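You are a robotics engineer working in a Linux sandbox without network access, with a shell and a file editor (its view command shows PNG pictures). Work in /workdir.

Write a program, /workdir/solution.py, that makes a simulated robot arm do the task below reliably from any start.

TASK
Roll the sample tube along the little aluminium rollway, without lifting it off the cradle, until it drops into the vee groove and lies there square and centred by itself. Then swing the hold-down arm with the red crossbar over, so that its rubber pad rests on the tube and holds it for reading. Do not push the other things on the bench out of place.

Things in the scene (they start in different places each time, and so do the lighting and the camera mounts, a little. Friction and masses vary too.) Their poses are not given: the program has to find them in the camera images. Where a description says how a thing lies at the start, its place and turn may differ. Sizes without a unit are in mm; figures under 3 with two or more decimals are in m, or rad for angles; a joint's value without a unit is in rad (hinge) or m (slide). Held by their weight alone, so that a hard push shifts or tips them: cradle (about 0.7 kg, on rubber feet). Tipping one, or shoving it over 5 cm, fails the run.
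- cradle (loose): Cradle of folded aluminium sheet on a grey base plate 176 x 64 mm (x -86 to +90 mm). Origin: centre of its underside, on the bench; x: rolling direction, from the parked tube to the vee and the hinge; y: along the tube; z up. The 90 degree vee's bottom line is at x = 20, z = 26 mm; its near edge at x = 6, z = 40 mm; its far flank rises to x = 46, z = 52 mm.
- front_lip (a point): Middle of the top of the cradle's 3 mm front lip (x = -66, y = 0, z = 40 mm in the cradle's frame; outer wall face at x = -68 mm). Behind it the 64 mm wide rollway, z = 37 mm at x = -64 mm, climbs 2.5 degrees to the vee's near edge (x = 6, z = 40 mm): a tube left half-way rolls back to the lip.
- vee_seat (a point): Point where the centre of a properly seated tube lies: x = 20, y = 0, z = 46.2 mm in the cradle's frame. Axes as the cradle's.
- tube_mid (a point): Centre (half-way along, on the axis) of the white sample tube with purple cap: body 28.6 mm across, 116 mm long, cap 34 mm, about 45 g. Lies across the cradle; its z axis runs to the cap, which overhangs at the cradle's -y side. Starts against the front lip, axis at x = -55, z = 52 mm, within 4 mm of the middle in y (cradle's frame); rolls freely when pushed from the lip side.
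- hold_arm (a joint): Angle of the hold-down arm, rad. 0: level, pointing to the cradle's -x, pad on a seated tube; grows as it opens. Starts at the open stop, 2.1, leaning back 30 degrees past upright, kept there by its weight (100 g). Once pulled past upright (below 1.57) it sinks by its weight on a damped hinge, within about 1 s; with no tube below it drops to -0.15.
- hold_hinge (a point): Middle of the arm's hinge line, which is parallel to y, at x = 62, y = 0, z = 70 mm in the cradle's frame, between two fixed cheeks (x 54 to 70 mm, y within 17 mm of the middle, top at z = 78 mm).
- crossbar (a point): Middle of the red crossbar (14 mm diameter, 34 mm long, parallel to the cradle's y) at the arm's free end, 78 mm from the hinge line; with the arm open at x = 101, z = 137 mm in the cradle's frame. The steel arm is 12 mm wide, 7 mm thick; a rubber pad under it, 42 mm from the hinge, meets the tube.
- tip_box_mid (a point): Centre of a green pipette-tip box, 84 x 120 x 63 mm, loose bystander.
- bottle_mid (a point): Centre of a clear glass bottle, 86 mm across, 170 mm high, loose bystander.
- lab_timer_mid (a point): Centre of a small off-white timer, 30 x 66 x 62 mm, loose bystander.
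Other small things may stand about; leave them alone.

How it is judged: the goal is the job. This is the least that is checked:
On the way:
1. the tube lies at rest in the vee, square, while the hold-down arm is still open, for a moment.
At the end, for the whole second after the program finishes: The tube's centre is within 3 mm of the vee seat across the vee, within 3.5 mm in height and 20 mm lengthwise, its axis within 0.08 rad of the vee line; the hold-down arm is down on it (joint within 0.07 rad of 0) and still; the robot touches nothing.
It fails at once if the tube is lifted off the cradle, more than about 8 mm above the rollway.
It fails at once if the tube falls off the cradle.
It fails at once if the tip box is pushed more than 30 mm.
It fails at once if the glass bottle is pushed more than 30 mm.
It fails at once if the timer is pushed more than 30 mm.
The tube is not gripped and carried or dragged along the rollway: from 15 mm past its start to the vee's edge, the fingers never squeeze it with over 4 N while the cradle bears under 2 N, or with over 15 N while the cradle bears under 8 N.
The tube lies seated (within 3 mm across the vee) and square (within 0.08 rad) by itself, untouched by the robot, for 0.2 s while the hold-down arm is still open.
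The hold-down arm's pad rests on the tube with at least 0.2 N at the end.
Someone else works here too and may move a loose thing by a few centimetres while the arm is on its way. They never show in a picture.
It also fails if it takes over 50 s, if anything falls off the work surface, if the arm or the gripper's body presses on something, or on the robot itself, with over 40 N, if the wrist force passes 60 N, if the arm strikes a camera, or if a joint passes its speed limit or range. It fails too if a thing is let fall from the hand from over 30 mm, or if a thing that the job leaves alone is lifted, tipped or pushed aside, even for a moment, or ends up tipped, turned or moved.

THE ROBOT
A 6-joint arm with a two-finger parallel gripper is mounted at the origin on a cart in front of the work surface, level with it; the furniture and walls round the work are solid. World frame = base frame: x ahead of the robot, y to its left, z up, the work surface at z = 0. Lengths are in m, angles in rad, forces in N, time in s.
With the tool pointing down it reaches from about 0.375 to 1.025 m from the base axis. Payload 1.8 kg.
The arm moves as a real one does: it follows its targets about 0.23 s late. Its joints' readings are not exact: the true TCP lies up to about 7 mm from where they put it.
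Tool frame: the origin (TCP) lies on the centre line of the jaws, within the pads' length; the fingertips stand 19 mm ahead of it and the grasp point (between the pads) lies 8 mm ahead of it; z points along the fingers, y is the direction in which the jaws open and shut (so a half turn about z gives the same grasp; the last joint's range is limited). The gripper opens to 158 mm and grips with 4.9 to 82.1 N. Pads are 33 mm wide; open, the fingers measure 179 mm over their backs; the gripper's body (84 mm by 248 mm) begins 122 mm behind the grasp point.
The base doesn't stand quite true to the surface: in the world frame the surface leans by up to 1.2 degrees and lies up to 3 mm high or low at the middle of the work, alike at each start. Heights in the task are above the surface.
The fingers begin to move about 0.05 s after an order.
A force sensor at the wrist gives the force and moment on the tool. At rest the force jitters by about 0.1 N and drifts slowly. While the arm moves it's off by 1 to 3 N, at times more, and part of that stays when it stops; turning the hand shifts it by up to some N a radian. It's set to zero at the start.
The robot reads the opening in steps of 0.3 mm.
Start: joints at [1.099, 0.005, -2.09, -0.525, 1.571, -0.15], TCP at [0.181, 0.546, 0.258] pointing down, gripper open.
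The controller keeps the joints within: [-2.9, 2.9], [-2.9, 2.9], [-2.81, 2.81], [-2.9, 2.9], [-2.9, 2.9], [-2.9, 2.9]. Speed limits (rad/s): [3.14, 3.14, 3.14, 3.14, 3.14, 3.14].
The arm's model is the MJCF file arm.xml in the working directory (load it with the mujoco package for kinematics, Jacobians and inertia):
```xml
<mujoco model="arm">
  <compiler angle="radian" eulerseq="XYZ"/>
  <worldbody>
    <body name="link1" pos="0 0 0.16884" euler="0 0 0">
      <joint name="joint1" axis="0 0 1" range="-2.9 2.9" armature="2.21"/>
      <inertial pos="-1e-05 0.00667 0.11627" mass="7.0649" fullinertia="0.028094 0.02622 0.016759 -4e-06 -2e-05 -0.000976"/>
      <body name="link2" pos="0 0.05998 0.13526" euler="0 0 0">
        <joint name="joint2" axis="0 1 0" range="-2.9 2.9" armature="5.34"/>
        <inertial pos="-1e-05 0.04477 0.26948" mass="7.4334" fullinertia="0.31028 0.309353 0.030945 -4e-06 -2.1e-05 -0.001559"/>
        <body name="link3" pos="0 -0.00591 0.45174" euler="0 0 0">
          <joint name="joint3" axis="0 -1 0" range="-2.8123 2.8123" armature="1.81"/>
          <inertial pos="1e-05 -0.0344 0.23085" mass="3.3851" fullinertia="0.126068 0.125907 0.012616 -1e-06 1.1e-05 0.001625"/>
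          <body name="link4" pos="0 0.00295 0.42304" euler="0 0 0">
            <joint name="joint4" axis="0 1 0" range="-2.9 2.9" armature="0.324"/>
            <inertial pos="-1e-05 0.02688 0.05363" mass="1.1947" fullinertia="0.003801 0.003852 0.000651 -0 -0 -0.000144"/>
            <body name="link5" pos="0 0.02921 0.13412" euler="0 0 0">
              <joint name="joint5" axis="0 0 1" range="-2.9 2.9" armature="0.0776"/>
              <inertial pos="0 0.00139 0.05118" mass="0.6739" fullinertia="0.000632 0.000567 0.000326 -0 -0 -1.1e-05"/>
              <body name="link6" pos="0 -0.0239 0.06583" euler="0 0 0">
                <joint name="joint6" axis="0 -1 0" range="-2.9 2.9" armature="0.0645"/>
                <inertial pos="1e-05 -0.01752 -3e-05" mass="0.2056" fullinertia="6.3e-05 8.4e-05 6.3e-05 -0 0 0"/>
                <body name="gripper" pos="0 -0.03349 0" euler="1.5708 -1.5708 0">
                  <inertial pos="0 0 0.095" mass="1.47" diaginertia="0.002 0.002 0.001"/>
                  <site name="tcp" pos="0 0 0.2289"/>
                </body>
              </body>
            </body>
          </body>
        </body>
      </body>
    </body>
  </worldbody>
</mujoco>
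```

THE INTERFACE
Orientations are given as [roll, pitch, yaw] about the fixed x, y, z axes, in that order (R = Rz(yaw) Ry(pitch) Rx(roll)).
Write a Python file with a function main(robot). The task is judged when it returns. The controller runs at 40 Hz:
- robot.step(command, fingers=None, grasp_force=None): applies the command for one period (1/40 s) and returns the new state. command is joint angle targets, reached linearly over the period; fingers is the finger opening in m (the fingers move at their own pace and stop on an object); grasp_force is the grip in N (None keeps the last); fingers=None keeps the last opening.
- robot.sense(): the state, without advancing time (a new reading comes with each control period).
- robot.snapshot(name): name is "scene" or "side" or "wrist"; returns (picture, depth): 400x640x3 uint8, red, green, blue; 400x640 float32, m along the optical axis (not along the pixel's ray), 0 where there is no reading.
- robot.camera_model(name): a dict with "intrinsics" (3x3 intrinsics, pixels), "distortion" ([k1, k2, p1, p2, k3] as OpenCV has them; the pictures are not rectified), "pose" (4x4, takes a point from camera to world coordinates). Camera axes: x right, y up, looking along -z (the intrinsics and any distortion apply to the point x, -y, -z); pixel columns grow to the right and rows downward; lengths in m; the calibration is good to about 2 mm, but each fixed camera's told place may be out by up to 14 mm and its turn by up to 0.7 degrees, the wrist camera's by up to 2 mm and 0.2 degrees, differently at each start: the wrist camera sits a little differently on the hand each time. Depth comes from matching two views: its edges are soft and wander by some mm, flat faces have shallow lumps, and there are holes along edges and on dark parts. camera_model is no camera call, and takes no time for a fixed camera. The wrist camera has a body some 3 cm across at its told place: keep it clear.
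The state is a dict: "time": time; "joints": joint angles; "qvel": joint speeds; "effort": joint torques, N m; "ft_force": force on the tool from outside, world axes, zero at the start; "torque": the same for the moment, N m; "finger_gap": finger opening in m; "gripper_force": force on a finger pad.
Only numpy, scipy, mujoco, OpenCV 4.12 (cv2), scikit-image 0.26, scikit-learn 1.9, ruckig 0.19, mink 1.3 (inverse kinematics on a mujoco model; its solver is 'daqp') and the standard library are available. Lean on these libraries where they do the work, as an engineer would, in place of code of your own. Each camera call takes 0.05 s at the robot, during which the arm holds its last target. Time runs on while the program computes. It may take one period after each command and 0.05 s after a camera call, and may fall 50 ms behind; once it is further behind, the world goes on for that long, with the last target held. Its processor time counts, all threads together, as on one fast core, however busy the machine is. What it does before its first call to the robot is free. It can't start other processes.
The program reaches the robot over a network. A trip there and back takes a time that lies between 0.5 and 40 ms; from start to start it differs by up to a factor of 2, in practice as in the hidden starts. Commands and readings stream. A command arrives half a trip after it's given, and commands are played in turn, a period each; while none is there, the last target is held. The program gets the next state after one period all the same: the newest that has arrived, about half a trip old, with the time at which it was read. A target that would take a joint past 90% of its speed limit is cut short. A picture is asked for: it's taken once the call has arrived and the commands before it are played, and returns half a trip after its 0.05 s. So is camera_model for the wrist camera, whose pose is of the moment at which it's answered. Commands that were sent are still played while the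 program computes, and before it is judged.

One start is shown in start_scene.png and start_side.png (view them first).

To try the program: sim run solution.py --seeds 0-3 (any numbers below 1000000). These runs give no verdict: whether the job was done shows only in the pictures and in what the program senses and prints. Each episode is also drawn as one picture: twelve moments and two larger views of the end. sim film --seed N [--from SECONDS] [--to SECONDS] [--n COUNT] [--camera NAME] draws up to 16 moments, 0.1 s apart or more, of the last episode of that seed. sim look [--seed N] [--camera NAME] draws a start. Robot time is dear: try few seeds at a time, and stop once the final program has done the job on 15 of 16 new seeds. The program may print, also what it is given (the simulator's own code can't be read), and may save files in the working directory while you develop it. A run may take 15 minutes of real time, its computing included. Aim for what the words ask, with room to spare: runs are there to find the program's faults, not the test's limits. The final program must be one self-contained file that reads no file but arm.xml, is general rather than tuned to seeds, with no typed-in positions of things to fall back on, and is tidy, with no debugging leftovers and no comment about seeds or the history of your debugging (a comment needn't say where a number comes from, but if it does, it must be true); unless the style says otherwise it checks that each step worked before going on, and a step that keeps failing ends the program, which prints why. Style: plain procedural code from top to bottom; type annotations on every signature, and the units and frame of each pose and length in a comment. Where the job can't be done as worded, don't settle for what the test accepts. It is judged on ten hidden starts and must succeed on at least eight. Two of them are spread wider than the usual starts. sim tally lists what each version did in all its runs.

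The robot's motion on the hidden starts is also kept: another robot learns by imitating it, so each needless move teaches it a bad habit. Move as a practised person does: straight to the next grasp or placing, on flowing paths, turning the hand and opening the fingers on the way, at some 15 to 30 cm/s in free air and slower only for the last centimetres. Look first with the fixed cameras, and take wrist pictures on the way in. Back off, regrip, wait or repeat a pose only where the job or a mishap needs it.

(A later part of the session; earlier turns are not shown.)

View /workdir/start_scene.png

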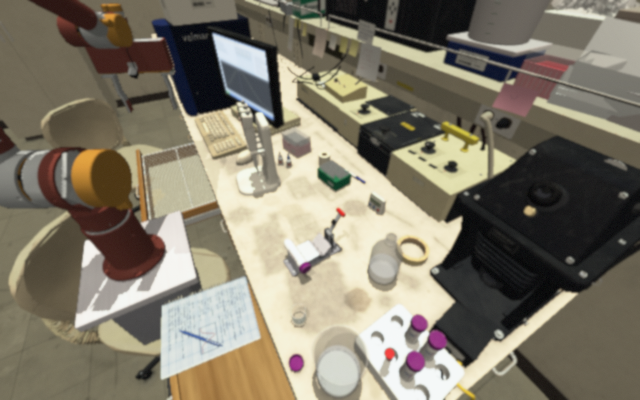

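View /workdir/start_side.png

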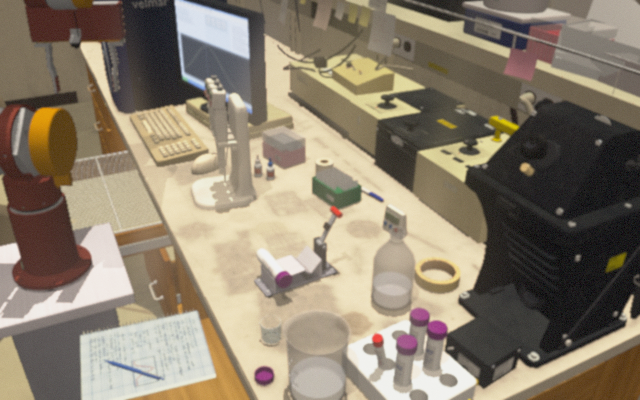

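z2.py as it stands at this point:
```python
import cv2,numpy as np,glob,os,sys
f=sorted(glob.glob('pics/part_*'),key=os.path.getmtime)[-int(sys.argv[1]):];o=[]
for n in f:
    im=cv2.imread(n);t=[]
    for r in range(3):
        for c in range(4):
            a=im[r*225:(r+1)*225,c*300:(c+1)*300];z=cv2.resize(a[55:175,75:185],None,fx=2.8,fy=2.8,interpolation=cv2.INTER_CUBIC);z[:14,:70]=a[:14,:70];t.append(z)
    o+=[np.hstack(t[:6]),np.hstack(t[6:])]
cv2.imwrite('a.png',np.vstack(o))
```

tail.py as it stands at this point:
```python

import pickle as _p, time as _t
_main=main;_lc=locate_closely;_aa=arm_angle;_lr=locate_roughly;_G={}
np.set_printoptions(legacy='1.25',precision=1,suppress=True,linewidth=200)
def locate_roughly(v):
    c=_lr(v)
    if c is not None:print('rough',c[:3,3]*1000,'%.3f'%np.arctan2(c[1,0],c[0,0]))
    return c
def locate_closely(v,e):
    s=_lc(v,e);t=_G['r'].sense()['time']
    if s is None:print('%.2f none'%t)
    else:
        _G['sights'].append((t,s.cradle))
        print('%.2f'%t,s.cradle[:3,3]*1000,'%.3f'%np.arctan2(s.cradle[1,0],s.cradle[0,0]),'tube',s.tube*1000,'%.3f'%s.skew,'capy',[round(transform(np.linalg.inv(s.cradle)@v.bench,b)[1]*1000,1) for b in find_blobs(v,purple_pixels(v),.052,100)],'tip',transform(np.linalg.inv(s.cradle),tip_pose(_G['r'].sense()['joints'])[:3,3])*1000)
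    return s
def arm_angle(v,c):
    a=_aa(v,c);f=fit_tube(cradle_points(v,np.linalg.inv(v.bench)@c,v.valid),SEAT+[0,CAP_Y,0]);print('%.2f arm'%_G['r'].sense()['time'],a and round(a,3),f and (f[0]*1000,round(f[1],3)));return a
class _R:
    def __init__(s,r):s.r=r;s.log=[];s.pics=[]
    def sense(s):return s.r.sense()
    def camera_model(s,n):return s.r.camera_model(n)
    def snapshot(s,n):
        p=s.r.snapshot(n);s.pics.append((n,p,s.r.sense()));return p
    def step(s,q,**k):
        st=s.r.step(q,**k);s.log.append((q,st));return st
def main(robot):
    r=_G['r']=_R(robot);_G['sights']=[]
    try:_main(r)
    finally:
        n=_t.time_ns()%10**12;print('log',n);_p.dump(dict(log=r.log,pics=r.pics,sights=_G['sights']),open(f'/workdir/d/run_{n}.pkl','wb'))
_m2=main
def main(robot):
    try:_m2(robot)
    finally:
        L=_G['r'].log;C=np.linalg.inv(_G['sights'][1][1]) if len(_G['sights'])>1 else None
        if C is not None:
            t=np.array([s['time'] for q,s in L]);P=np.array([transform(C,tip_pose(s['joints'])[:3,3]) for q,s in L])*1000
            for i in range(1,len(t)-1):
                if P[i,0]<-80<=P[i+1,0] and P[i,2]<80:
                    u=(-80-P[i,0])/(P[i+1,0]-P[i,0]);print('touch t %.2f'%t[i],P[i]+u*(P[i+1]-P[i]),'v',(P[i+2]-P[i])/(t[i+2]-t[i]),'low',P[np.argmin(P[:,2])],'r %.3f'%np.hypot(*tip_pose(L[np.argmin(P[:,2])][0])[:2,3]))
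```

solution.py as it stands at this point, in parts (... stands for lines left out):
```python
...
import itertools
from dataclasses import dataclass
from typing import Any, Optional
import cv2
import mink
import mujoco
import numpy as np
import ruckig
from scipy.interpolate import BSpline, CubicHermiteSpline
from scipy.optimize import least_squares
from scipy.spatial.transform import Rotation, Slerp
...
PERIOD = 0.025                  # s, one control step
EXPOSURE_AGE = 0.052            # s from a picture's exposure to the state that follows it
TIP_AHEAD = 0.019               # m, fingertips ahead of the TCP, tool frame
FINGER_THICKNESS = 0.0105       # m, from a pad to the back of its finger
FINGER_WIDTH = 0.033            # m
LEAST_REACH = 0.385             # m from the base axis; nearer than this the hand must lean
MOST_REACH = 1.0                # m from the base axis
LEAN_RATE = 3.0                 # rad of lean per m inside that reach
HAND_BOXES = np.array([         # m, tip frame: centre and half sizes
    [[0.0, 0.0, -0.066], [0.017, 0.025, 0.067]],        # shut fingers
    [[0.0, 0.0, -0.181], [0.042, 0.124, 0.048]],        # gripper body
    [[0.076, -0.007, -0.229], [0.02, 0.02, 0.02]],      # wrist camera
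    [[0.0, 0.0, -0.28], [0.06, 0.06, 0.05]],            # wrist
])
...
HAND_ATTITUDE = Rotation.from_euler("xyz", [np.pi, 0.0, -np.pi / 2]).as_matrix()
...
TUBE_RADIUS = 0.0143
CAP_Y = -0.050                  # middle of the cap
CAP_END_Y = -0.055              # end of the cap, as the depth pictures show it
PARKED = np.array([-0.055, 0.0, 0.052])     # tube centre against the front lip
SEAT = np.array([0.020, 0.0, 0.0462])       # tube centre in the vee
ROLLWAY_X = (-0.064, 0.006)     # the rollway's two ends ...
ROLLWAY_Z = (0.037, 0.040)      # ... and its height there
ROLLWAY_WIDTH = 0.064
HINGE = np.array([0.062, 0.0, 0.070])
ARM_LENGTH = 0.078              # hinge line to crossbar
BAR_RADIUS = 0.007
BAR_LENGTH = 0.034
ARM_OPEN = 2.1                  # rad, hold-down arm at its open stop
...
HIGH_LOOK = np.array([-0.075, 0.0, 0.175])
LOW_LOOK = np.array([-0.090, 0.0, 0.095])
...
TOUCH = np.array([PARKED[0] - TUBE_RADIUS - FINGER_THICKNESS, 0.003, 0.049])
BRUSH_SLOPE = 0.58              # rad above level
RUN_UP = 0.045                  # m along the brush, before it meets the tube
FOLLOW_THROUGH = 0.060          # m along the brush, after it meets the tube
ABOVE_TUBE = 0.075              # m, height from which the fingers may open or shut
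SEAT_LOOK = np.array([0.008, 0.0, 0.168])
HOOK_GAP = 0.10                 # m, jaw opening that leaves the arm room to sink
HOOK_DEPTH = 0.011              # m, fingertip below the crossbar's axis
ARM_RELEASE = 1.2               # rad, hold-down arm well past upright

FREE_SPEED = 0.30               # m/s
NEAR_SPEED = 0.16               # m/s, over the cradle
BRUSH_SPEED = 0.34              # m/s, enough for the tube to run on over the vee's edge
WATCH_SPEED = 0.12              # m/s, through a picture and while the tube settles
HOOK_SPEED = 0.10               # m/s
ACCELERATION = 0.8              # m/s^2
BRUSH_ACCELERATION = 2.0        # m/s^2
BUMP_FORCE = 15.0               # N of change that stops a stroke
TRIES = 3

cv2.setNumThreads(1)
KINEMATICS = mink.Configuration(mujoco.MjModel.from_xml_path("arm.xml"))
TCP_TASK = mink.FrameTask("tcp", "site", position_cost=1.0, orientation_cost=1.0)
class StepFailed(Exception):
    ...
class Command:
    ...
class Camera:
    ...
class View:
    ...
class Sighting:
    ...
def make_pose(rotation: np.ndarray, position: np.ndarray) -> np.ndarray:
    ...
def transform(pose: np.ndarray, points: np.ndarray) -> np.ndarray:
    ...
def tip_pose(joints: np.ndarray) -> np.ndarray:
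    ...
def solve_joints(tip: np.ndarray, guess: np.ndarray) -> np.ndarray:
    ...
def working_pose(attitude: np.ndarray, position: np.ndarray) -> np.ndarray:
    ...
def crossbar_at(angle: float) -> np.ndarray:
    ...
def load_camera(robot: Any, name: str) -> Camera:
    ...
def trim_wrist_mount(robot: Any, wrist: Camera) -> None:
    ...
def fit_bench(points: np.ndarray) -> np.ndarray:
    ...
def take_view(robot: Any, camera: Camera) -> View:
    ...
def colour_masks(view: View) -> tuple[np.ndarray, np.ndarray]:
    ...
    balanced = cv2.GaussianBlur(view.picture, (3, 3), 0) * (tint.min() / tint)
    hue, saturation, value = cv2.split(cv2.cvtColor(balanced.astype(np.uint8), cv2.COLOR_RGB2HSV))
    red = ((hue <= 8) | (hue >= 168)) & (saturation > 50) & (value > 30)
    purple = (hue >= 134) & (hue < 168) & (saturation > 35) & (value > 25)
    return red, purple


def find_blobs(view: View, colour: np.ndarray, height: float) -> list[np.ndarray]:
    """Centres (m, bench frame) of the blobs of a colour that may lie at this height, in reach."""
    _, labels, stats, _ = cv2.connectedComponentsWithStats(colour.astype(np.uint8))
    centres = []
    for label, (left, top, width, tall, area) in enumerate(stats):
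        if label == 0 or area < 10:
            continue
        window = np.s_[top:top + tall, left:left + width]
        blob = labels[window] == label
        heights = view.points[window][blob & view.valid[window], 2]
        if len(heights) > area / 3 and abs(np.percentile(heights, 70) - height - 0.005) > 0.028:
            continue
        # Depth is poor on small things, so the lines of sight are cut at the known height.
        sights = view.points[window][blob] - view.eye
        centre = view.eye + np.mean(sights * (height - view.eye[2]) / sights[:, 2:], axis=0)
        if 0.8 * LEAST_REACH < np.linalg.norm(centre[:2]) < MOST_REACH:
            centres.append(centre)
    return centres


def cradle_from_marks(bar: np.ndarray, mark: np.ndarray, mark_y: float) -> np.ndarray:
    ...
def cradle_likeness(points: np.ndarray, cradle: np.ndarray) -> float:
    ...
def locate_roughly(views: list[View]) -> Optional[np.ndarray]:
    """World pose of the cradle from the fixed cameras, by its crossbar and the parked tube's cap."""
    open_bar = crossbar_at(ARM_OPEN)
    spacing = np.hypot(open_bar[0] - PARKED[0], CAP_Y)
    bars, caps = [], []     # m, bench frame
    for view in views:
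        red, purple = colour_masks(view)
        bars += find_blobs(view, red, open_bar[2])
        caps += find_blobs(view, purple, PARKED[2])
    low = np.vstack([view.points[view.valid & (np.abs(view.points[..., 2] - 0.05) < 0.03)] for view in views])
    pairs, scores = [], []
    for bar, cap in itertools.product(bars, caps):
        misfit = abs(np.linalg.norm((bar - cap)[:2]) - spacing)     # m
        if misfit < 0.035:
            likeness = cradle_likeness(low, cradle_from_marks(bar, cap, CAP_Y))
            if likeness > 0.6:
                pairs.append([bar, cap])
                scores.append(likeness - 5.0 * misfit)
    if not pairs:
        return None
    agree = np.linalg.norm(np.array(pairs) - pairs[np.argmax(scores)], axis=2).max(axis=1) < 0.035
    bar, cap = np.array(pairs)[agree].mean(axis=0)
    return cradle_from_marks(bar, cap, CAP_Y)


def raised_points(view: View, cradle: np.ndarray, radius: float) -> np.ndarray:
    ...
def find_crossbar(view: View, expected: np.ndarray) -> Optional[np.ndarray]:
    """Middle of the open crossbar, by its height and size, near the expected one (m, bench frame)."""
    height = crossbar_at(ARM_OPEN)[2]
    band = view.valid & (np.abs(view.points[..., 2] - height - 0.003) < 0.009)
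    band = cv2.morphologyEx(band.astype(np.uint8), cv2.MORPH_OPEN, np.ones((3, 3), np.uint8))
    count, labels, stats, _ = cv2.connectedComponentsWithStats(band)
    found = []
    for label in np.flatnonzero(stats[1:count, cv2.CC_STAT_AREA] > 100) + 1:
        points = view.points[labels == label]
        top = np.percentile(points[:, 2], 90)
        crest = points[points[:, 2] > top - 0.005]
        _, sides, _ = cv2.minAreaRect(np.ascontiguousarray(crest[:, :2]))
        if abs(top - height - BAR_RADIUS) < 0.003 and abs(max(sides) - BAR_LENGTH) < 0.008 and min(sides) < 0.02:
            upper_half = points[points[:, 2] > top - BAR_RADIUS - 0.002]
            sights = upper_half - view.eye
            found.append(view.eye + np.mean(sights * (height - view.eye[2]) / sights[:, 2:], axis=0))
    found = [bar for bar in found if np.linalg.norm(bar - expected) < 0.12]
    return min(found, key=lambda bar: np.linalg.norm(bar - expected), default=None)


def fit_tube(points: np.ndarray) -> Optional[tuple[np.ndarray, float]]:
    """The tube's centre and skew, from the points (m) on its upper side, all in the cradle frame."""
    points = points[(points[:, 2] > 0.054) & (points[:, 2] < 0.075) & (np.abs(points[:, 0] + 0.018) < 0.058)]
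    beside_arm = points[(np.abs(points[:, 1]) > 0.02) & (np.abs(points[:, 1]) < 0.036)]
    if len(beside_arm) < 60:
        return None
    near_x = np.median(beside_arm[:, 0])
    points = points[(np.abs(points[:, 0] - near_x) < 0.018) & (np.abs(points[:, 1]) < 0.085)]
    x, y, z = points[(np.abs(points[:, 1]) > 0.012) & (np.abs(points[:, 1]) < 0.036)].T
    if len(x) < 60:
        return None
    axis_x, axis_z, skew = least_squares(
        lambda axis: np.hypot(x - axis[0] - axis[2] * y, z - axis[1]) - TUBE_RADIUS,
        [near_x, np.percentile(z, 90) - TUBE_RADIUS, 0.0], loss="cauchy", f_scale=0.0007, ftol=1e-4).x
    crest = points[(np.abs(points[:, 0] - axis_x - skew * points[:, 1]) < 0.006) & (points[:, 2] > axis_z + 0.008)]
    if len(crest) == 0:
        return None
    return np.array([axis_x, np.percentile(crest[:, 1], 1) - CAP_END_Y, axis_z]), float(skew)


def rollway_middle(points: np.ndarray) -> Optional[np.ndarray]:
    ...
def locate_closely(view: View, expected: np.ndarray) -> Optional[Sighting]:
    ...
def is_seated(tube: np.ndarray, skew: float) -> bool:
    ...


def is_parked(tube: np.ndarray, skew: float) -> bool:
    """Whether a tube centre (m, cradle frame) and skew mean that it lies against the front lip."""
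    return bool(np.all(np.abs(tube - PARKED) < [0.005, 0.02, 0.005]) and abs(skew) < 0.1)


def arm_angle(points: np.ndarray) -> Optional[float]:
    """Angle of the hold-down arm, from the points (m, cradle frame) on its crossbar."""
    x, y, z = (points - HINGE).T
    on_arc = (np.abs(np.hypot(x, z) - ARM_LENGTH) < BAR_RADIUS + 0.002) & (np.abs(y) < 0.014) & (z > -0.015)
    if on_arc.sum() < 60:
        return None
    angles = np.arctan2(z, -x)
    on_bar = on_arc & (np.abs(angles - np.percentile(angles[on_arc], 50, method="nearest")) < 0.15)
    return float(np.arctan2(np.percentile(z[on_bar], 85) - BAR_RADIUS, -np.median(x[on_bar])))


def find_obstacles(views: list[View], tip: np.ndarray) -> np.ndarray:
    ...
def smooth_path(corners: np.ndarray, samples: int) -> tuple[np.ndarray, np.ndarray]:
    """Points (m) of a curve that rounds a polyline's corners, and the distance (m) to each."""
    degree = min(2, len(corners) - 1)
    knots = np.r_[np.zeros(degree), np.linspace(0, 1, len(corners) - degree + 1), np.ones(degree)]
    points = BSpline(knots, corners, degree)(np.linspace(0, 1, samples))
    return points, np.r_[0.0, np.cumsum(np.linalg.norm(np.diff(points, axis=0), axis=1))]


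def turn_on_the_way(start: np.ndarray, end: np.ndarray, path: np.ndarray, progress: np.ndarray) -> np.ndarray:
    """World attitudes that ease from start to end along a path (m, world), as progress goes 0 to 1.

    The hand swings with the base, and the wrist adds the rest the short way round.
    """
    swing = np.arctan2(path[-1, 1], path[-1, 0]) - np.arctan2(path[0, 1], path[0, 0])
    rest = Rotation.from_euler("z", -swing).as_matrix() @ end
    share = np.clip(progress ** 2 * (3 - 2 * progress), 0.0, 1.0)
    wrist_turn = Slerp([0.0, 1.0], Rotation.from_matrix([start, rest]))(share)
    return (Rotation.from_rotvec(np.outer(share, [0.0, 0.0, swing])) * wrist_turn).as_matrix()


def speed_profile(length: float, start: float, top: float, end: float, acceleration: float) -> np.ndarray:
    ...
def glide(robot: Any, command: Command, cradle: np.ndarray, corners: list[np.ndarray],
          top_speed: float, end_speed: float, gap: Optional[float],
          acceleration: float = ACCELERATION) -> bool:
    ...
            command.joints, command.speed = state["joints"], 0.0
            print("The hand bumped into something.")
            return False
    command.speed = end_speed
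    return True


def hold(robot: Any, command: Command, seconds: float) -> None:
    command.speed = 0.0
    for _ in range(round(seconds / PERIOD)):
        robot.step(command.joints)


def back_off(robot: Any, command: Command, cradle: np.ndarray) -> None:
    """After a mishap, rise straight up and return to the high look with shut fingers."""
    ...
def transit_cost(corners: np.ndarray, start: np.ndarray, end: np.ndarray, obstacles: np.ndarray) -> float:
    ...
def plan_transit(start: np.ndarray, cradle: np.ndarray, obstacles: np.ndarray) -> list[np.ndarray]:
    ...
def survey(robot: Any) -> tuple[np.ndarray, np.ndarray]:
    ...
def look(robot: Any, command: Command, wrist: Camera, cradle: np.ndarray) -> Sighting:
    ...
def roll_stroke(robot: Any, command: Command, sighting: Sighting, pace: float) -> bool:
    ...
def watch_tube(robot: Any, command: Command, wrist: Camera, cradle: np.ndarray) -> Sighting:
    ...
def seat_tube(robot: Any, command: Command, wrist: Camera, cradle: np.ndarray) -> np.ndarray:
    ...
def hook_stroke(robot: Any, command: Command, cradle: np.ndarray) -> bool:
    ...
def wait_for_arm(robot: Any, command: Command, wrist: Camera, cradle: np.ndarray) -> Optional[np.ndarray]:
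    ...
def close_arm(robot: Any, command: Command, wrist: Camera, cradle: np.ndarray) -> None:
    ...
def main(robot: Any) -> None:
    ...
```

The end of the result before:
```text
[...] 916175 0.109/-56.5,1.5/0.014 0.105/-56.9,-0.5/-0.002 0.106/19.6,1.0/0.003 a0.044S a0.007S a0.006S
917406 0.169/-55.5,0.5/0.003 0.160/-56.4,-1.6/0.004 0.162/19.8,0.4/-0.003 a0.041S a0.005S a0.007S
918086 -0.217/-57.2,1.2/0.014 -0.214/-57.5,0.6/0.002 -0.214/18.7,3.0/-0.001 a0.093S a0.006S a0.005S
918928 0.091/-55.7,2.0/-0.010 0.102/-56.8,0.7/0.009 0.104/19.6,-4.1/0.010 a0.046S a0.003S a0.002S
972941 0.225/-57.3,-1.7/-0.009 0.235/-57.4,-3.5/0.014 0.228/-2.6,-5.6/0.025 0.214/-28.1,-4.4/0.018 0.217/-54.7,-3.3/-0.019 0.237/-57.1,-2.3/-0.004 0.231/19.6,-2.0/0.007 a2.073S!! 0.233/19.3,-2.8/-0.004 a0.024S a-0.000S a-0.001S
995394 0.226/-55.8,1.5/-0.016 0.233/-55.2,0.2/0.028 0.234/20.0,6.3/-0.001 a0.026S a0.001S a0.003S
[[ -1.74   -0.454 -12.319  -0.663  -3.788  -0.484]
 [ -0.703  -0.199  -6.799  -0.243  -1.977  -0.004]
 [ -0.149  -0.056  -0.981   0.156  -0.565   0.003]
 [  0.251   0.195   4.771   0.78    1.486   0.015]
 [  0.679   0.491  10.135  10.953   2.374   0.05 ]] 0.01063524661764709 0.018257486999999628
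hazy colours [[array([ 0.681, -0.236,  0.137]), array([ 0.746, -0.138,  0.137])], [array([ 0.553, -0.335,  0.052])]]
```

```bash
cd /workdir; python - <<'E'
s=open('solution.py').read()
def rep(a,b):
    global s
    assert s.count(a)==1,a
    s=s.replace(a,b)
rep('''        if abs(top - height - BAR_RADIUS) < 0.003 and abs(max(sides) - BAR_LENGTH) < 0.008 and min(sides) < 0.02:
            upper_half = points[points[:, 2] > top - BAR_RADIUS - 0.002]
            sights = upper_half - view.eye
            found.append(view.eye + np.mean(sights * (height - view.eye[2]) / sights[:, 2:], axis=0))
''','''        bar_sized = abs(max(sides) - BAR_LENGTH) < 0.008 and min(sides) < 0.02
        if bar_sized and abs(top - height - BAR_RADIUS) < 0.003:
            found.append(centre_at_height(view, points[points[:, 2] > top - BAR_RADIUS - 0.002], height))
''')
rep('''        # Depth is poor on small things, so the lines of sight are cut at the known height.
        sights = view.points[window][blob] - view.eye
        centre = view.eye + np.mean(sights * (height - view.eye[2]) / sights[:, 2:], axis=0)
''','''        centre = centre_at_height(view, view.points[window][blob], height)
''')
rep('''def find_blobs(''','''def centre_at_height(view: View, points: np.ndarray, height: float) -> np.ndarray:
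    """Centre of a small round thing: its points' lines of sight, cut at its height (m, bench frame)."""
    sights = points - view.eye
    return view.eye + np.mean(sights * (height - view.eye[2]) / sights[:, 2:], axis=0)


def find_blobs(''')
rep("    count, labels, stats, _ = cv2.connectedComponentsWithStats(band)","    _, labels, stats, _ = cv2.connectedComponentsWithStats(band)")
rep("stats[1:count, ","stats[1:, ")
rep("    crest = points[(np.abs(points[:, 0] - axis_x - skew * points[:, 1]) < 0.006) & (points[:, 2] > axis_z + 0.008)]\n","    off_axis = np.abs(points[:, 0] - axis_x - skew * points[:, 1])\n    crest = points[(off_axis < 0.006) & (points[:, 2] > axis_z + 0.008)]\n")
rep("    low = np.vstack([view.points[view.valid & (np.abs(view.points[..., 2] - 0.05) < 0.03)] for view in views])","    low = np.vstack([view.points[view.valid & (np.abs(view.points[..., 2] - 0.05) < 0.03)]\n                     for view in views])")
rep("def turn_on_the_way(start: np.ndarray, end: np.ndarray, path: np.ndarray, progress: np.ndarray)","def turn_on_the_way(start: np.ndarray, end: np.ndarray, path: np.ndarray,\n                    progress: np.ndarray)")
rep("def hold(robot: Any, command: Command, seconds: float) -> None:\n",'def hold(robot: Any, command: Command, seconds: float) -> None:\n    """Keep the last target for a while."""\n')
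open('solution.py','w').write(s)
E
awk 'length>110' solution.py; OMP_NUM_THREADS=1 python off.py | tail -7; sim run solution.py --seeds 301,400-407 | grep -v 'drawn\|printed'
```

```text
995394 0.226/-55.8,1.5/-0.016 0.233/-55.2,0.2/0.028 0.234/20.0,6.3/-0.001 a0.026S a0.001S a0.003S
[[ -1.74   -0.454 -12.319  -0.663  -3.788  -0.484]
 [ -0.703  -0.207  -6.799  -0.243  -1.977  -0.004]
 [ -0.149  -0.041  -0.981   0.141  -0.565   0.003]
 [  0.251   0.172   5.316   0.78    1.55    0.015]
 [  0.679   0.491  10.665  10.954   2.513   0.055]] 0.009485501058823544 0.01641236700000004
hazy colours [[array([ 0.681, -0.236,  0.137]), array([ 0.746, -0.138,  0.137])], [array([ 0.553, -0.335,  0.052])]]
seed 301: ran (10.45 s, 0.06 s of it while the program computed)
  peaks (forces smoothed over 0.04 s; joint_speed as a share of its limit): {'wrist_N': 3.04, 'joint_speed': 0.24}
    The tube lies in the vee, -5.7 mm from the middle lengthwise and +0.018 rad from square.
    Done: the hold-down arm rests at 0.006 rad on the tube, which lies +0.1 mm across the vee.
seed 400: ran (9.81 s, 0.05 s of it while the program computed)
  peaks (forces smoothed over 0.04 s; joint_speed as a share of its limit): {'wrist_N': 2.94, 'joint_speed': 0.24}
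    The tube lies in the vee, -4.0 mm from the middle lengthwise and +0.010 rad from square.
    Done: the hold-down arm rests at 0.003 rad on the tube, which lies -0.4 mm across the vee.
seed 401: ran (13.3 s, 0.05 s of it while the program computed)
  peaks (forces smoothed over 0.04 s; joint_speed as a share of its limit): {'wrist_N': 3.37, 'joint_speed': 0.28}
    The tube is back at the lip.
    The tube lies in the vee, -1.2 mm from the middle lengthwise and -0.005 rad from square.
    Done: the hold-down arm rests at 0.004 rad on the tube, which lies +0.4 mm across the vee.
seed 402: ran (10.06 s, 0.08 s of it while the program computed)
  peaks (forces smoothed over 0.04 s; joint_speed as a share of its limit): {'wrist_N': 2.75, 'joint_speed': 0.29}
    The tube lies in the vee, +1.3 mm from the middle lengthwise and -0.006 rad from square.
    Done: the hold-down arm rests at 0.004 rad on the tube, which lies +0.1 mm across the vee.
seed 403: ran (9.62 s, 0.07 s of it while the program computed)
  peaks (forces smoothed over 0.04 s; joint_speed as a share of its limit): {'wrist_N': 2.98, 'joint_speed': 0.29}
    The tube lies in the vee, -2.7 mm from the middle lengthwise and +0.016 rad from square.
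    Done: the hold-down arm rests at -0.013 rad on the tube, which lies -0.0 mm across the vee.
seed 404: ran (10.26 s, 0.07 s of it while the program computed)
  peaks (forces smoothed over 0.04 s; joint_speed as a share of its limit): {'wrist_N': 3.2, 'joint_speed': 0.25}
    The tube lies in the vee, -6.7 mm from the middle lengthwise and -0.002 rad from square.
    Done: the hold-down arm rests at 0.005 rad on the tube, which lies -0.0 mm across the vee.
seed 405: ran (10.26 s, 0.05 s of it while the program computed)
  peaks (forces smoothed over 0.04 s; joint_speed as a share of its limit): {'wrist_N': 3.04, 'joint_speed': 0.24}
    The tube lies in the vee, -0.9 mm from the middle lengthwise and +0.003 rad from square.
    Done: the hold-down arm rests at 0.005 rad on the tube, which lies -0.4 mm across the vee.
seed 406: ran (10.22 s, 0.12 s of it while the program computed)
  peaks (forces smoothed over 0.04 s; joint_speed as a share of its limit): {'wrist_N': 2.98, 'joint_speed': 0.25}
    The tube lies in the vee, +3.7 mm from the middle lengthwise and -0.003 rad from square.
    Done: the hold-down arm rests at 0.001 rad on the tube, which lies +0.3 mm across the vee.
seed 407: ran (10.05 s, 0.05 s of it while the program computed)
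  peaks (forces smoothed over 0.04 s; joint_speed as a share of its limit): {'wrist_N': 3.14, 'joint_speed': 0.26}
    The tube lies in the vee, +0.7 mm from the middle lengthwise and +0.007 rad from square.
    Done: the hold-down arm rests at 0.010 rad on the tube, which lies -0.5 mm across the vee.
9 run
```

```bash
cd /workdir; sim film --seed 401 --from 3.2 --to 6.2 --n 16 --camera wrist; cp $(ls -t pics/part_*|head -1) a.png
python - <<'E'
t=open('tail.py').read()
import re
t=t.replace(",'capy',[round(transform(np.linalg.inv(s.cradle)@v.bench,b)[1]*1000,1) for b in find_blobs(v,purple_pixels(v),.052,100)]","")
a=t.index("def arm_angle");b=t.index("class _R");t=t[:a]+t[b:];open('tail.py','w').write(t)
E
cat solution.py tail.py > dev.py; sim run dev.py --seeds 401
```

View /workdir/a.png

```text
picture: /workdir/pics/part_8_401.png
seed 401: ran (9.99 s, 0.12 s of it while the program computed)
  peaks (forces smoothed over 0.04 s; joint_speed as a share of its limit): {'wrist_N': 2.92, 'joint_speed': 0.27}
  printed:
    rough [ 531.6 -100.9   -0. ] 0.303
    3.41 [ 534.3 -106.7    7.8] 0.287 tube [-55.4  -1.2  51.6] 0.000 tip [-75.6  20.8 205. ]
    3.95 [ 533.8 -108.2    6.7] 0.286 tube [-55.4  -2.2  51.5] -0.009 tip [-82.5   0.5 124.3]
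    5.78 [ 534.5 -107.6    6.9] 0.285 tube [20.3 -0.9 46.3] -0.009 tip [ -3.7  -2.4 147.6]
    The tube lies in the vee, -0.9 mm from the middle lengthwise and -0.009 rad from square.
    Done: the hold-down arm rests at -0.011 rad on the tube, which lies -0.1 mm across the vee.
    log 578767060991
    touch t 5.03 [-80.   -1.7  48.1] v [240.6 -22.9 155.1] low [-114.    -1.7   30.4] r 0.476
seed 401 drawn, picture: /workdir/pics/film_75_401.png
1 run
```

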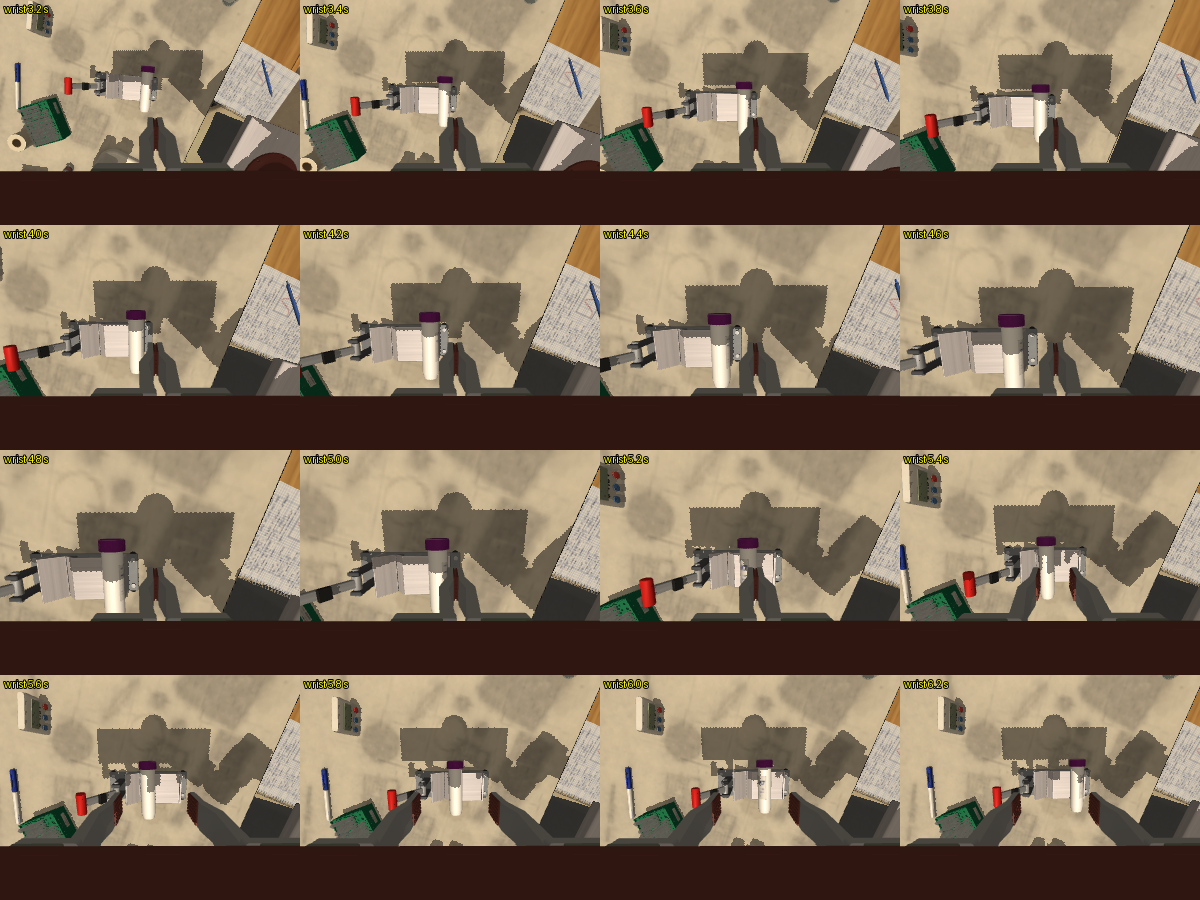

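```bash
cd /workdir; sed -i 's/BRUSH_SPEED = 0.34 /BRUSH_SPEED = 0.38 /; s/BRUSH_ACCELERATION = 2.0 /BRUSH_ACCELERATION = 2.5 /' solution.py; sim run solution.py --seeds 500-507 | grep -v 'drawn\|printed'
```

```text
seed 500: ran (9.75 s, 0.07 s of it while the program computed)
  peaks (forces smoothed over 0.04 s; joint_speed as a share of its limit): {'wrist_N': 3.57, 'joint_speed': 0.3}
    The tube lies in the vee, -3.9 mm from the middle lengthwise and +0.001 rad from square.
    Done: the hold-down arm rests at -0.008 rad on the tube, which lies -0.6 mm across the vee.
seed 501: ran (9.92 s, 0.05 s of it while the program computed)
  peaks (forces smoothed over 0.04 s; joint_speed as a share of its limit): {'wrist_N': 3.29, 'joint_speed': 0.28}
    The tube lies in the vee, -2.4 mm from the middle lengthwise and +0.015 rad from square.
    Done: the hold-down arm rests at 0.003 rad on the tube, which lies -0.8 mm across the vee.
seed 502: ran (10.0 s, 0.07 s of it while the program computed)
  peaks (forces smoothed over 0.04 s; joint_speed as a share of its limit): {'wrist_N': 3.51, 'joint_speed': 0.26}
    The tube lies in the vee, -8.6 mm from the middle lengthwise and +0.004 rad from square.
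    Done: the hold-down arm rests at 0.016 rad on the tube, which lies -0.2 mm across the vee.
seed 503: ran (9.98 s, 0.06 s of it while the program computed)
  peaks (forces smoothed over 0.04 s; joint_speed as a share of its limit): {'wrist_N': 3.53, 'joint_speed': 0.24}
    The tube lies in the vee, +3.5 mm from the middle lengthwise and +0.004 rad from square.
    Done: the hold-down arm rests at -0.006 rad on the tube, which lies -0.2 mm across the vee.
seed 504: ran (9.94 s, 0.05 s of it while the program computed)
  peaks (forces smoothed over 0.04 s; joint_speed as a share of its limit): {'wrist_N': 3.24, 'joint_speed': 0.29}
    The tube lies in the vee, +3.6 mm from the middle lengthwise and +0.003 rad from square.
    Done: the hold-down arm rests at 0.009 rad on the tube, which lies -0.5 mm across the vee.
seed 505: ran (9.82 s, 0.07 s of it while the program computed)
  peaks (forces smoothed over 0.04 s; joint_speed as a share of its limit): {'wrist_N': 3.48, 'joint_speed': 0.3}
    The tube lies in the vee, -2.2 mm from the middle lengthwise and +0.003 rad from square.
    Done: the hold-down arm rests at 0.003 rad on the tube, which lies -0.3 mm across the vee.
seed 506: ran (9.59 s, 0.07 s of it while the program computed)
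  peaks (forces smoothed over 0.04 s; joint_speed as a share of its limit): {'wrist_N': 3.19, 'joint_speed': 0.29}
    The tube lies in the vee, -1.3 mm from the middle lengthwise and +0.003 rad from square.
    Done: the hold-down arm rests at -0.008 rad on the tube, which lies -0.2 mm across the vee.
seed 507: ran (10.44 s, 0.07 s of it while the program computed)
  peaks (forces smoothed over 0.04 s; joint_speed as a share of its limit): {'wrist_N': 3.57, 'joint_speed': 0.25}
    The tube lies in the vee, -10.0 mm from the middle lengthwise and -0.003 rad from square.
    Done: the hold-down arm rests at -0.009 rad on the tube, which lies -0.2 mm across the vee.
8 run
```

```bash
cd /workdir; sim run solution.py --seeds 508-515 | grep -v 'drawn\|printed'; sim film --seed 507 --from 5.3 --to 6.4 --n 12 --camera wrist; sim film --seed 509 --from 4.9 --to 6.0 --n 12 --camera wrist; python z2.py 2
python -c "
import cv2,glob,os,numpy as np
t=[cv2.resize(cv2.imread(max(glob.glob(f'pics/film_*_{s}.png'),key=os.path.getmtime))[675:1125,:600],(450,337)) for s in range(500,516)]
cv2.imwrite('b.png',np.vstack([np.hstack(t[i:i+4]) for i in range(0,16,4)]))"; sim tally solution.py
```

View /workdir/b.png

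View /workdir/a.png

```text
seed 508: ran (9.99 s, 0.07 s of it while the program computed)
  peaks (forces smoothed over 0.04 s; joint_speed as a share of its limit): {'wrist_N': 3.37, 'joint_speed': 0.29}
    The tube lies in the vee, +4.2 mm from the middle lengthwise and -0.003 rad from square.
    Done: the hold-down arm rests at 0.002 rad on the tube, which lies +0.2 mm across the vee.
seed 509: ran (10.0 s, 0.07 s of it while the program computed)
  peaks (forces smoothed over 0.04 s; joint_speed as a share of its limit): {'wrist_N': 3.33, 'joint_speed': 0.29}
    The tube lies in the vee, -7.5 mm from the middle lengthwise and -0.001 rad from square.
    Done: the hold-down arm rests at -0.008 rad on the tube, which lies -0.8 mm across the vee.
seed 510: ran (9.97 s, 0.07 s of it while the program computed)
  peaks (forces smoothed over 0.04 s; joint_speed as a share of its limit): {'wrist_N': 3.35, 'joint_speed': 0.27}
    The tube lies in the vee, -2.3 mm from the middle lengthwise and +0.012 rad from square.
    Done: the hold-down arm rests at 0.005 rad on the tube, which lies -0.6 mm across the vee.
seed 511: ran (9.76 s, 0.07 s of it while the program computed)
  peaks (forces smoothed over 0.04 s; joint_speed as a share of its limit): {'wrist_N': 3.29, 'joint_speed': 0.28}
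    The tube lies in the vee, -9.8 mm from the middle lengthwise and +0.005 rad from square.
    Done: the hold-down arm rests at 0.000 rad on the tube, which lies +0.2 mm across the vee.
seed 512: ran (9.73 s, 0.07 s of it while the program computed)
  peaks (forces smoothed over 0.04 s; joint_speed as a share of its limit): {'wrist_N': 3.41, 'joint_speed': 0.31}
    The tube lies in the vee, -2.6 mm from the middle lengthwise and +0.005 rad from square.
    Done: the hold-down arm rests at 0.003 rad on the tube, which lies -0.2 mm across the vee.
seed 513: ran (10.07 s, 0.07 s of it while the program computed)
  peaks (forces smoothed over 0.04 s; joint_speed as a share of its limit): {'wrist_N': 3.18, 'joint_speed': 0.29}
    The tube lies in the vee, +0.6 mm from the middle lengthwise and +0.006 rad from square.
    Done: the hold-down arm rests at -0.008 rad on the tube, which lies -0.9 mm across the vee.
seed 514: ran (9.55 s, 0.05 s of it while the program computed)
  peaks (forces smoothed over 0.04 s; joint_speed as a share of its limit): {'wrist_N': 3.46, 'joint_speed': 0.33}
    The tube lies in the vee, -5.1 mm from the middle lengthwise and +0.006 rad from square.
    Done: the hold-down arm rests at 0.004 rad on the tube, which lies +0.4 mm across the vee.
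seed 515: ran (9.96 s, 0.07 s of it while the program computed)
  peaks (forces smoothed over 0.04 s; joint_speed as a share of its limit): {'wrist_N': 3.34, 'joint_speed': 0.3}
    The tube lies in the vee, +1.5 mm from the middle lengthwise and -0.007 rad from square.
    Done: the hold-down arm rests at 0.008 rad on the tube, which lies -0.7 mm across the vee.
8 run
picture: /workdir/pics/part_9_507.png
picture: /workdir/pics/part_10_509.png
versions 1-9: 29 runs
version 10, dev.py: 4 runs, on seeds 0,2,4,7; peak wrist force 4 N, highest fall 2 mm, largest shift of a thing to be left alone 0 mm
version 11, expa.py: 1 runs, on seeds 8; peak wrist force 4 N, highest fall 2 mm, largest shift of a thing to be left alone 0 mm
version 12, expb.py: 1 runs, on seeds 9; peak wrist force 3 N, highest fall 3 mm, largest shift of a thing to be left alone 0 mm
version 13, expc.py: 1 runs, on seeds 10; peak wrist force 4 N, highest fall 3 mm, largest shift of a thing to be left alone 0 mm
version 14, solution.py: 8 runs, on seeds 100-107; peak wrist force 50 N, highest fall 5 mm, largest shift of a thing to be left alone 0 mm
version 15, dev.py: 1 runs, on seeds 106; peak wrist force 3 N, highest fall 4 mm, largest shift of a thing to be left alone 0 mm
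version 16, solution.py: 10 runs, on seeds 100,106,200-207; peak wrist force 66 N, highest fall 4 mm, largest shift of a thing to be left alone 0 mm
version 17, solution.py: 9 runs, on seeds 100,300-307; peak wrist force 3 N, highest fall 3 mm, largest shift of a thing to be left alone 0 mm
version 18, dev.py: 1 runs, on seeds 301; peak wrist force 2 N, highest fall 0 mm, largest shift of a thing to be left alone 0 mm
version 19, solution.py: 9 runs, on seeds 301,400-407; peak wrist force 3 N, highest fall 4 mm, largest shift of a thing to be left alone 0 mm
version 20, dev.py: 1 runs, on seeds 401; peak wrist force 3 N, highest fall 2 mm, largest shift of a thing to be left alone 0 mm
version 21, solution.py as it stands: 16 runs, on seeds 500-515; peak wrist force 4 N, highest fall 3 mm, largest shift of a thing to be left alone 0 mm
```

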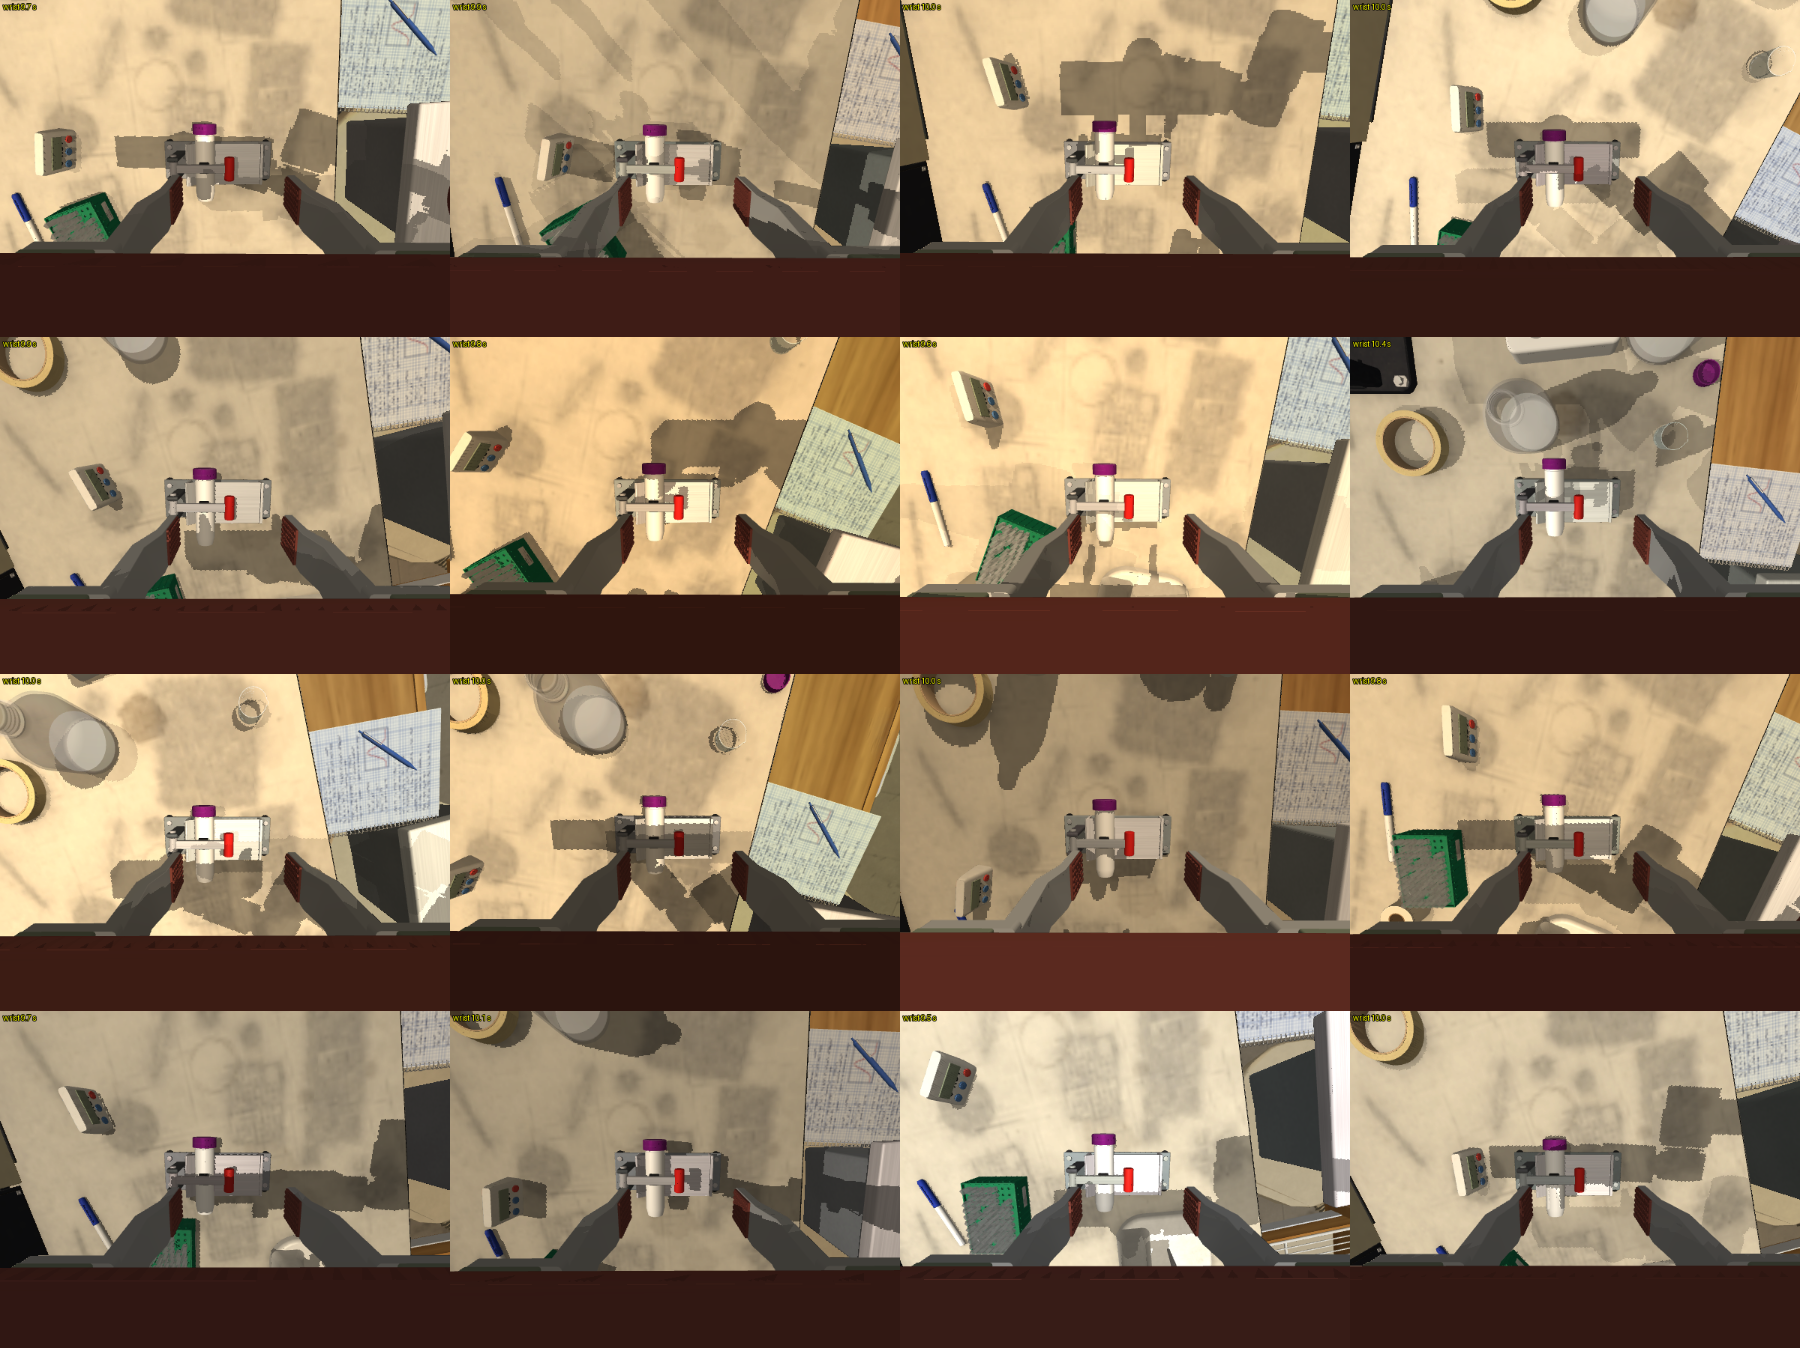

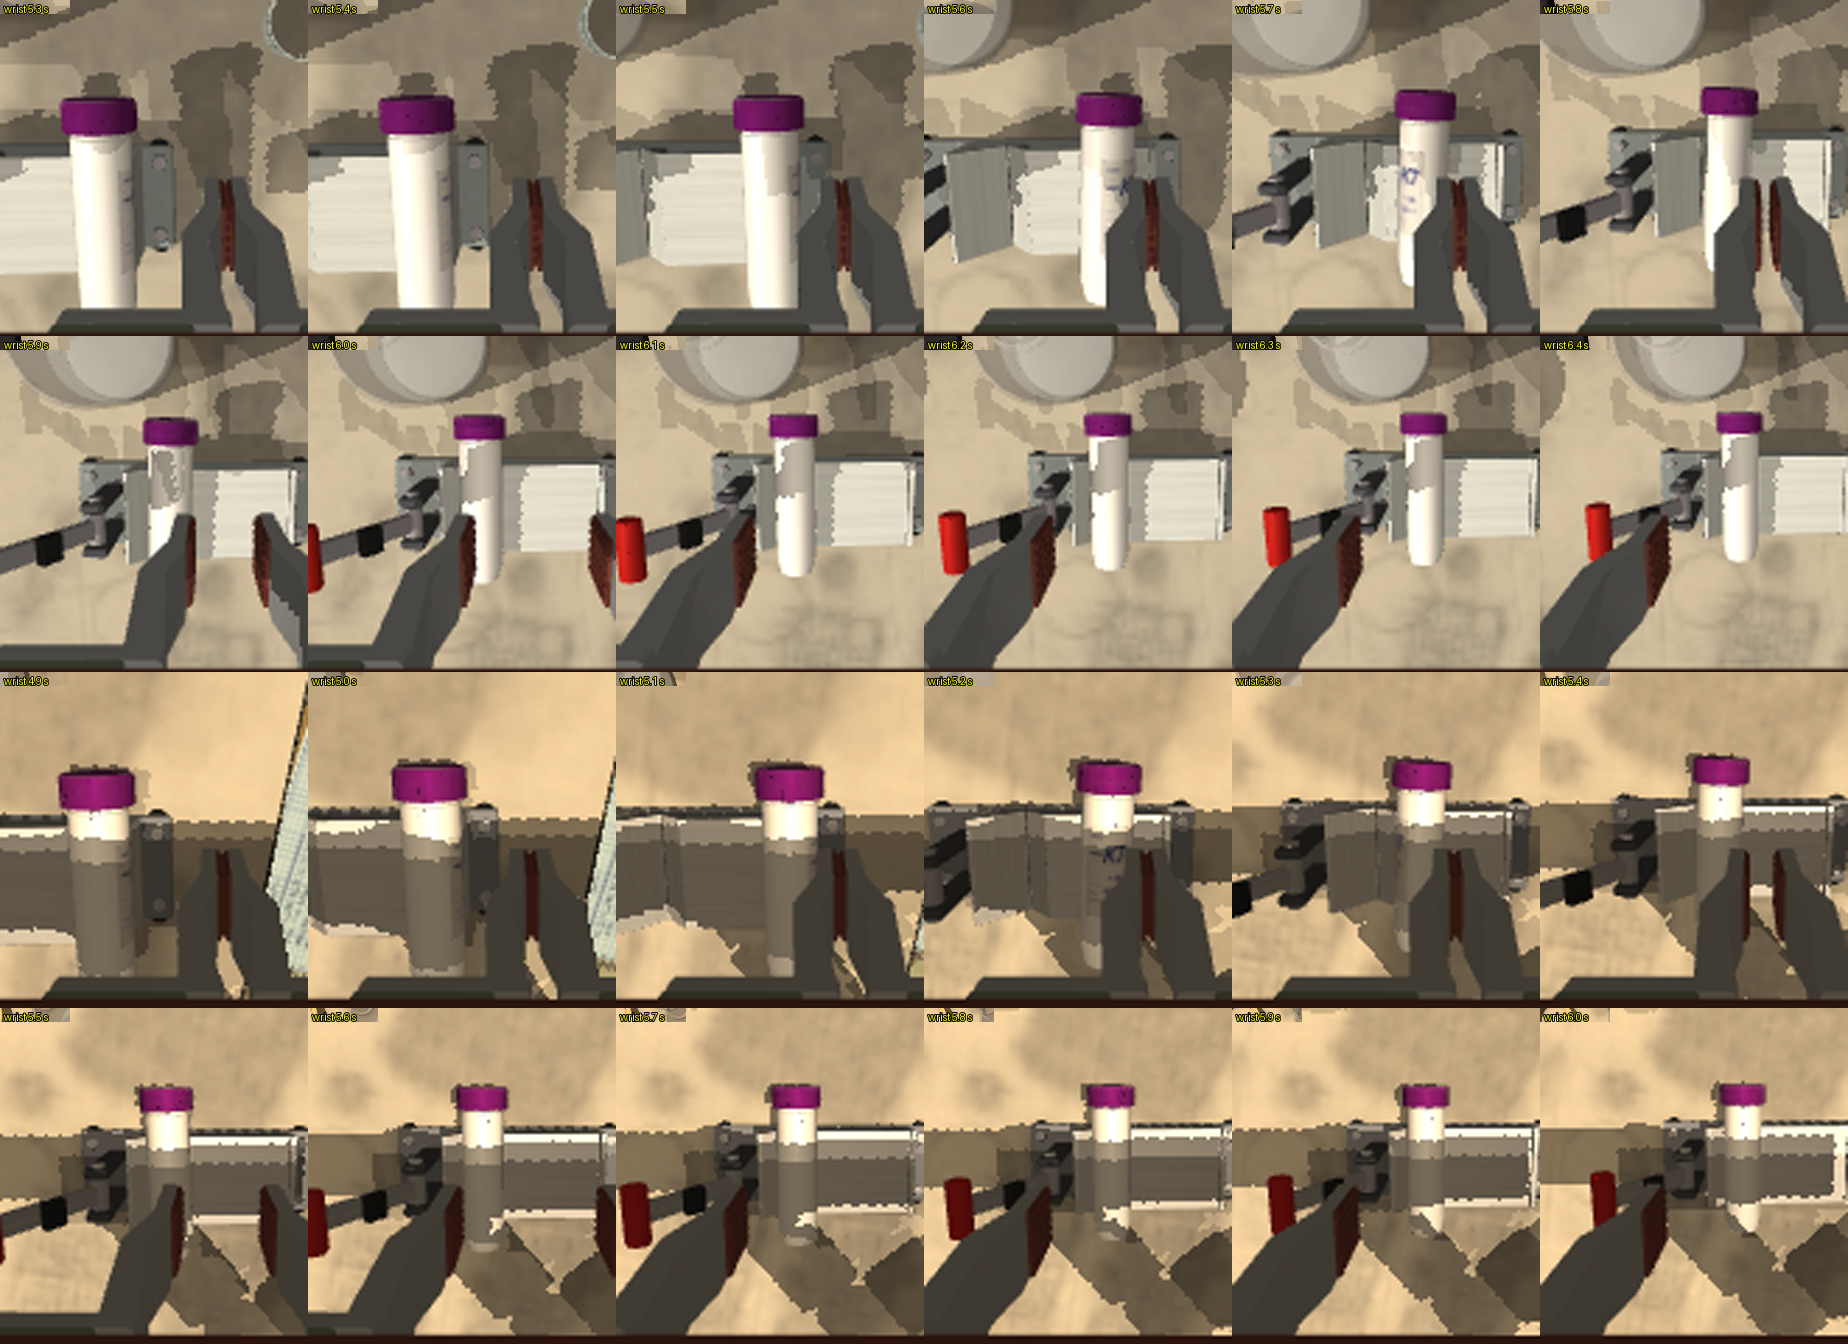

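```bash
cd /workdir; python - <<'E'
import ast,re
s=open('solution.py').read();t=ast.parse(s)
names=[n.name for n in t.body if isinstance(n,(ast.FunctionDef,ast.ClassDef))]+[n.targets[0].id for n in t.body if isinstance(n,ast.Assign)]
print('unused',[n for n in names if len(re.findall(r'\b'+n+r'\b',s))<2 and n!='main'])
print('unannotated',[f.name for f in ast.walk(t) if isinstance(f,ast.FunctionDef) and (f.returns is None or any(a.annotation is None for a in f.args.args))])
E
grep -ni 'seed\|debug\|pickle' solution.py; rm -rf d __pycache__ a.png b.png o.txt cap.py dev.py exp*.py fa.py fb.py fc.py idn.py kin.py mk.py off.py probe.py t2.py tail.py tr.py u.py v.py v1.py v2.py z2.py zoom.py; ls; sim tally solution.py | tail -1
```

```text
unused []
unannotated []
arm.xml
pics
solution.py
start_scene.png
start_side.png
version 21, solution.py as it stands: 16 runs, on seeds 500-515; peak wrist force 4 N, highest fall 3 mm, largest shift of a thing to be left alone 0 mm
```

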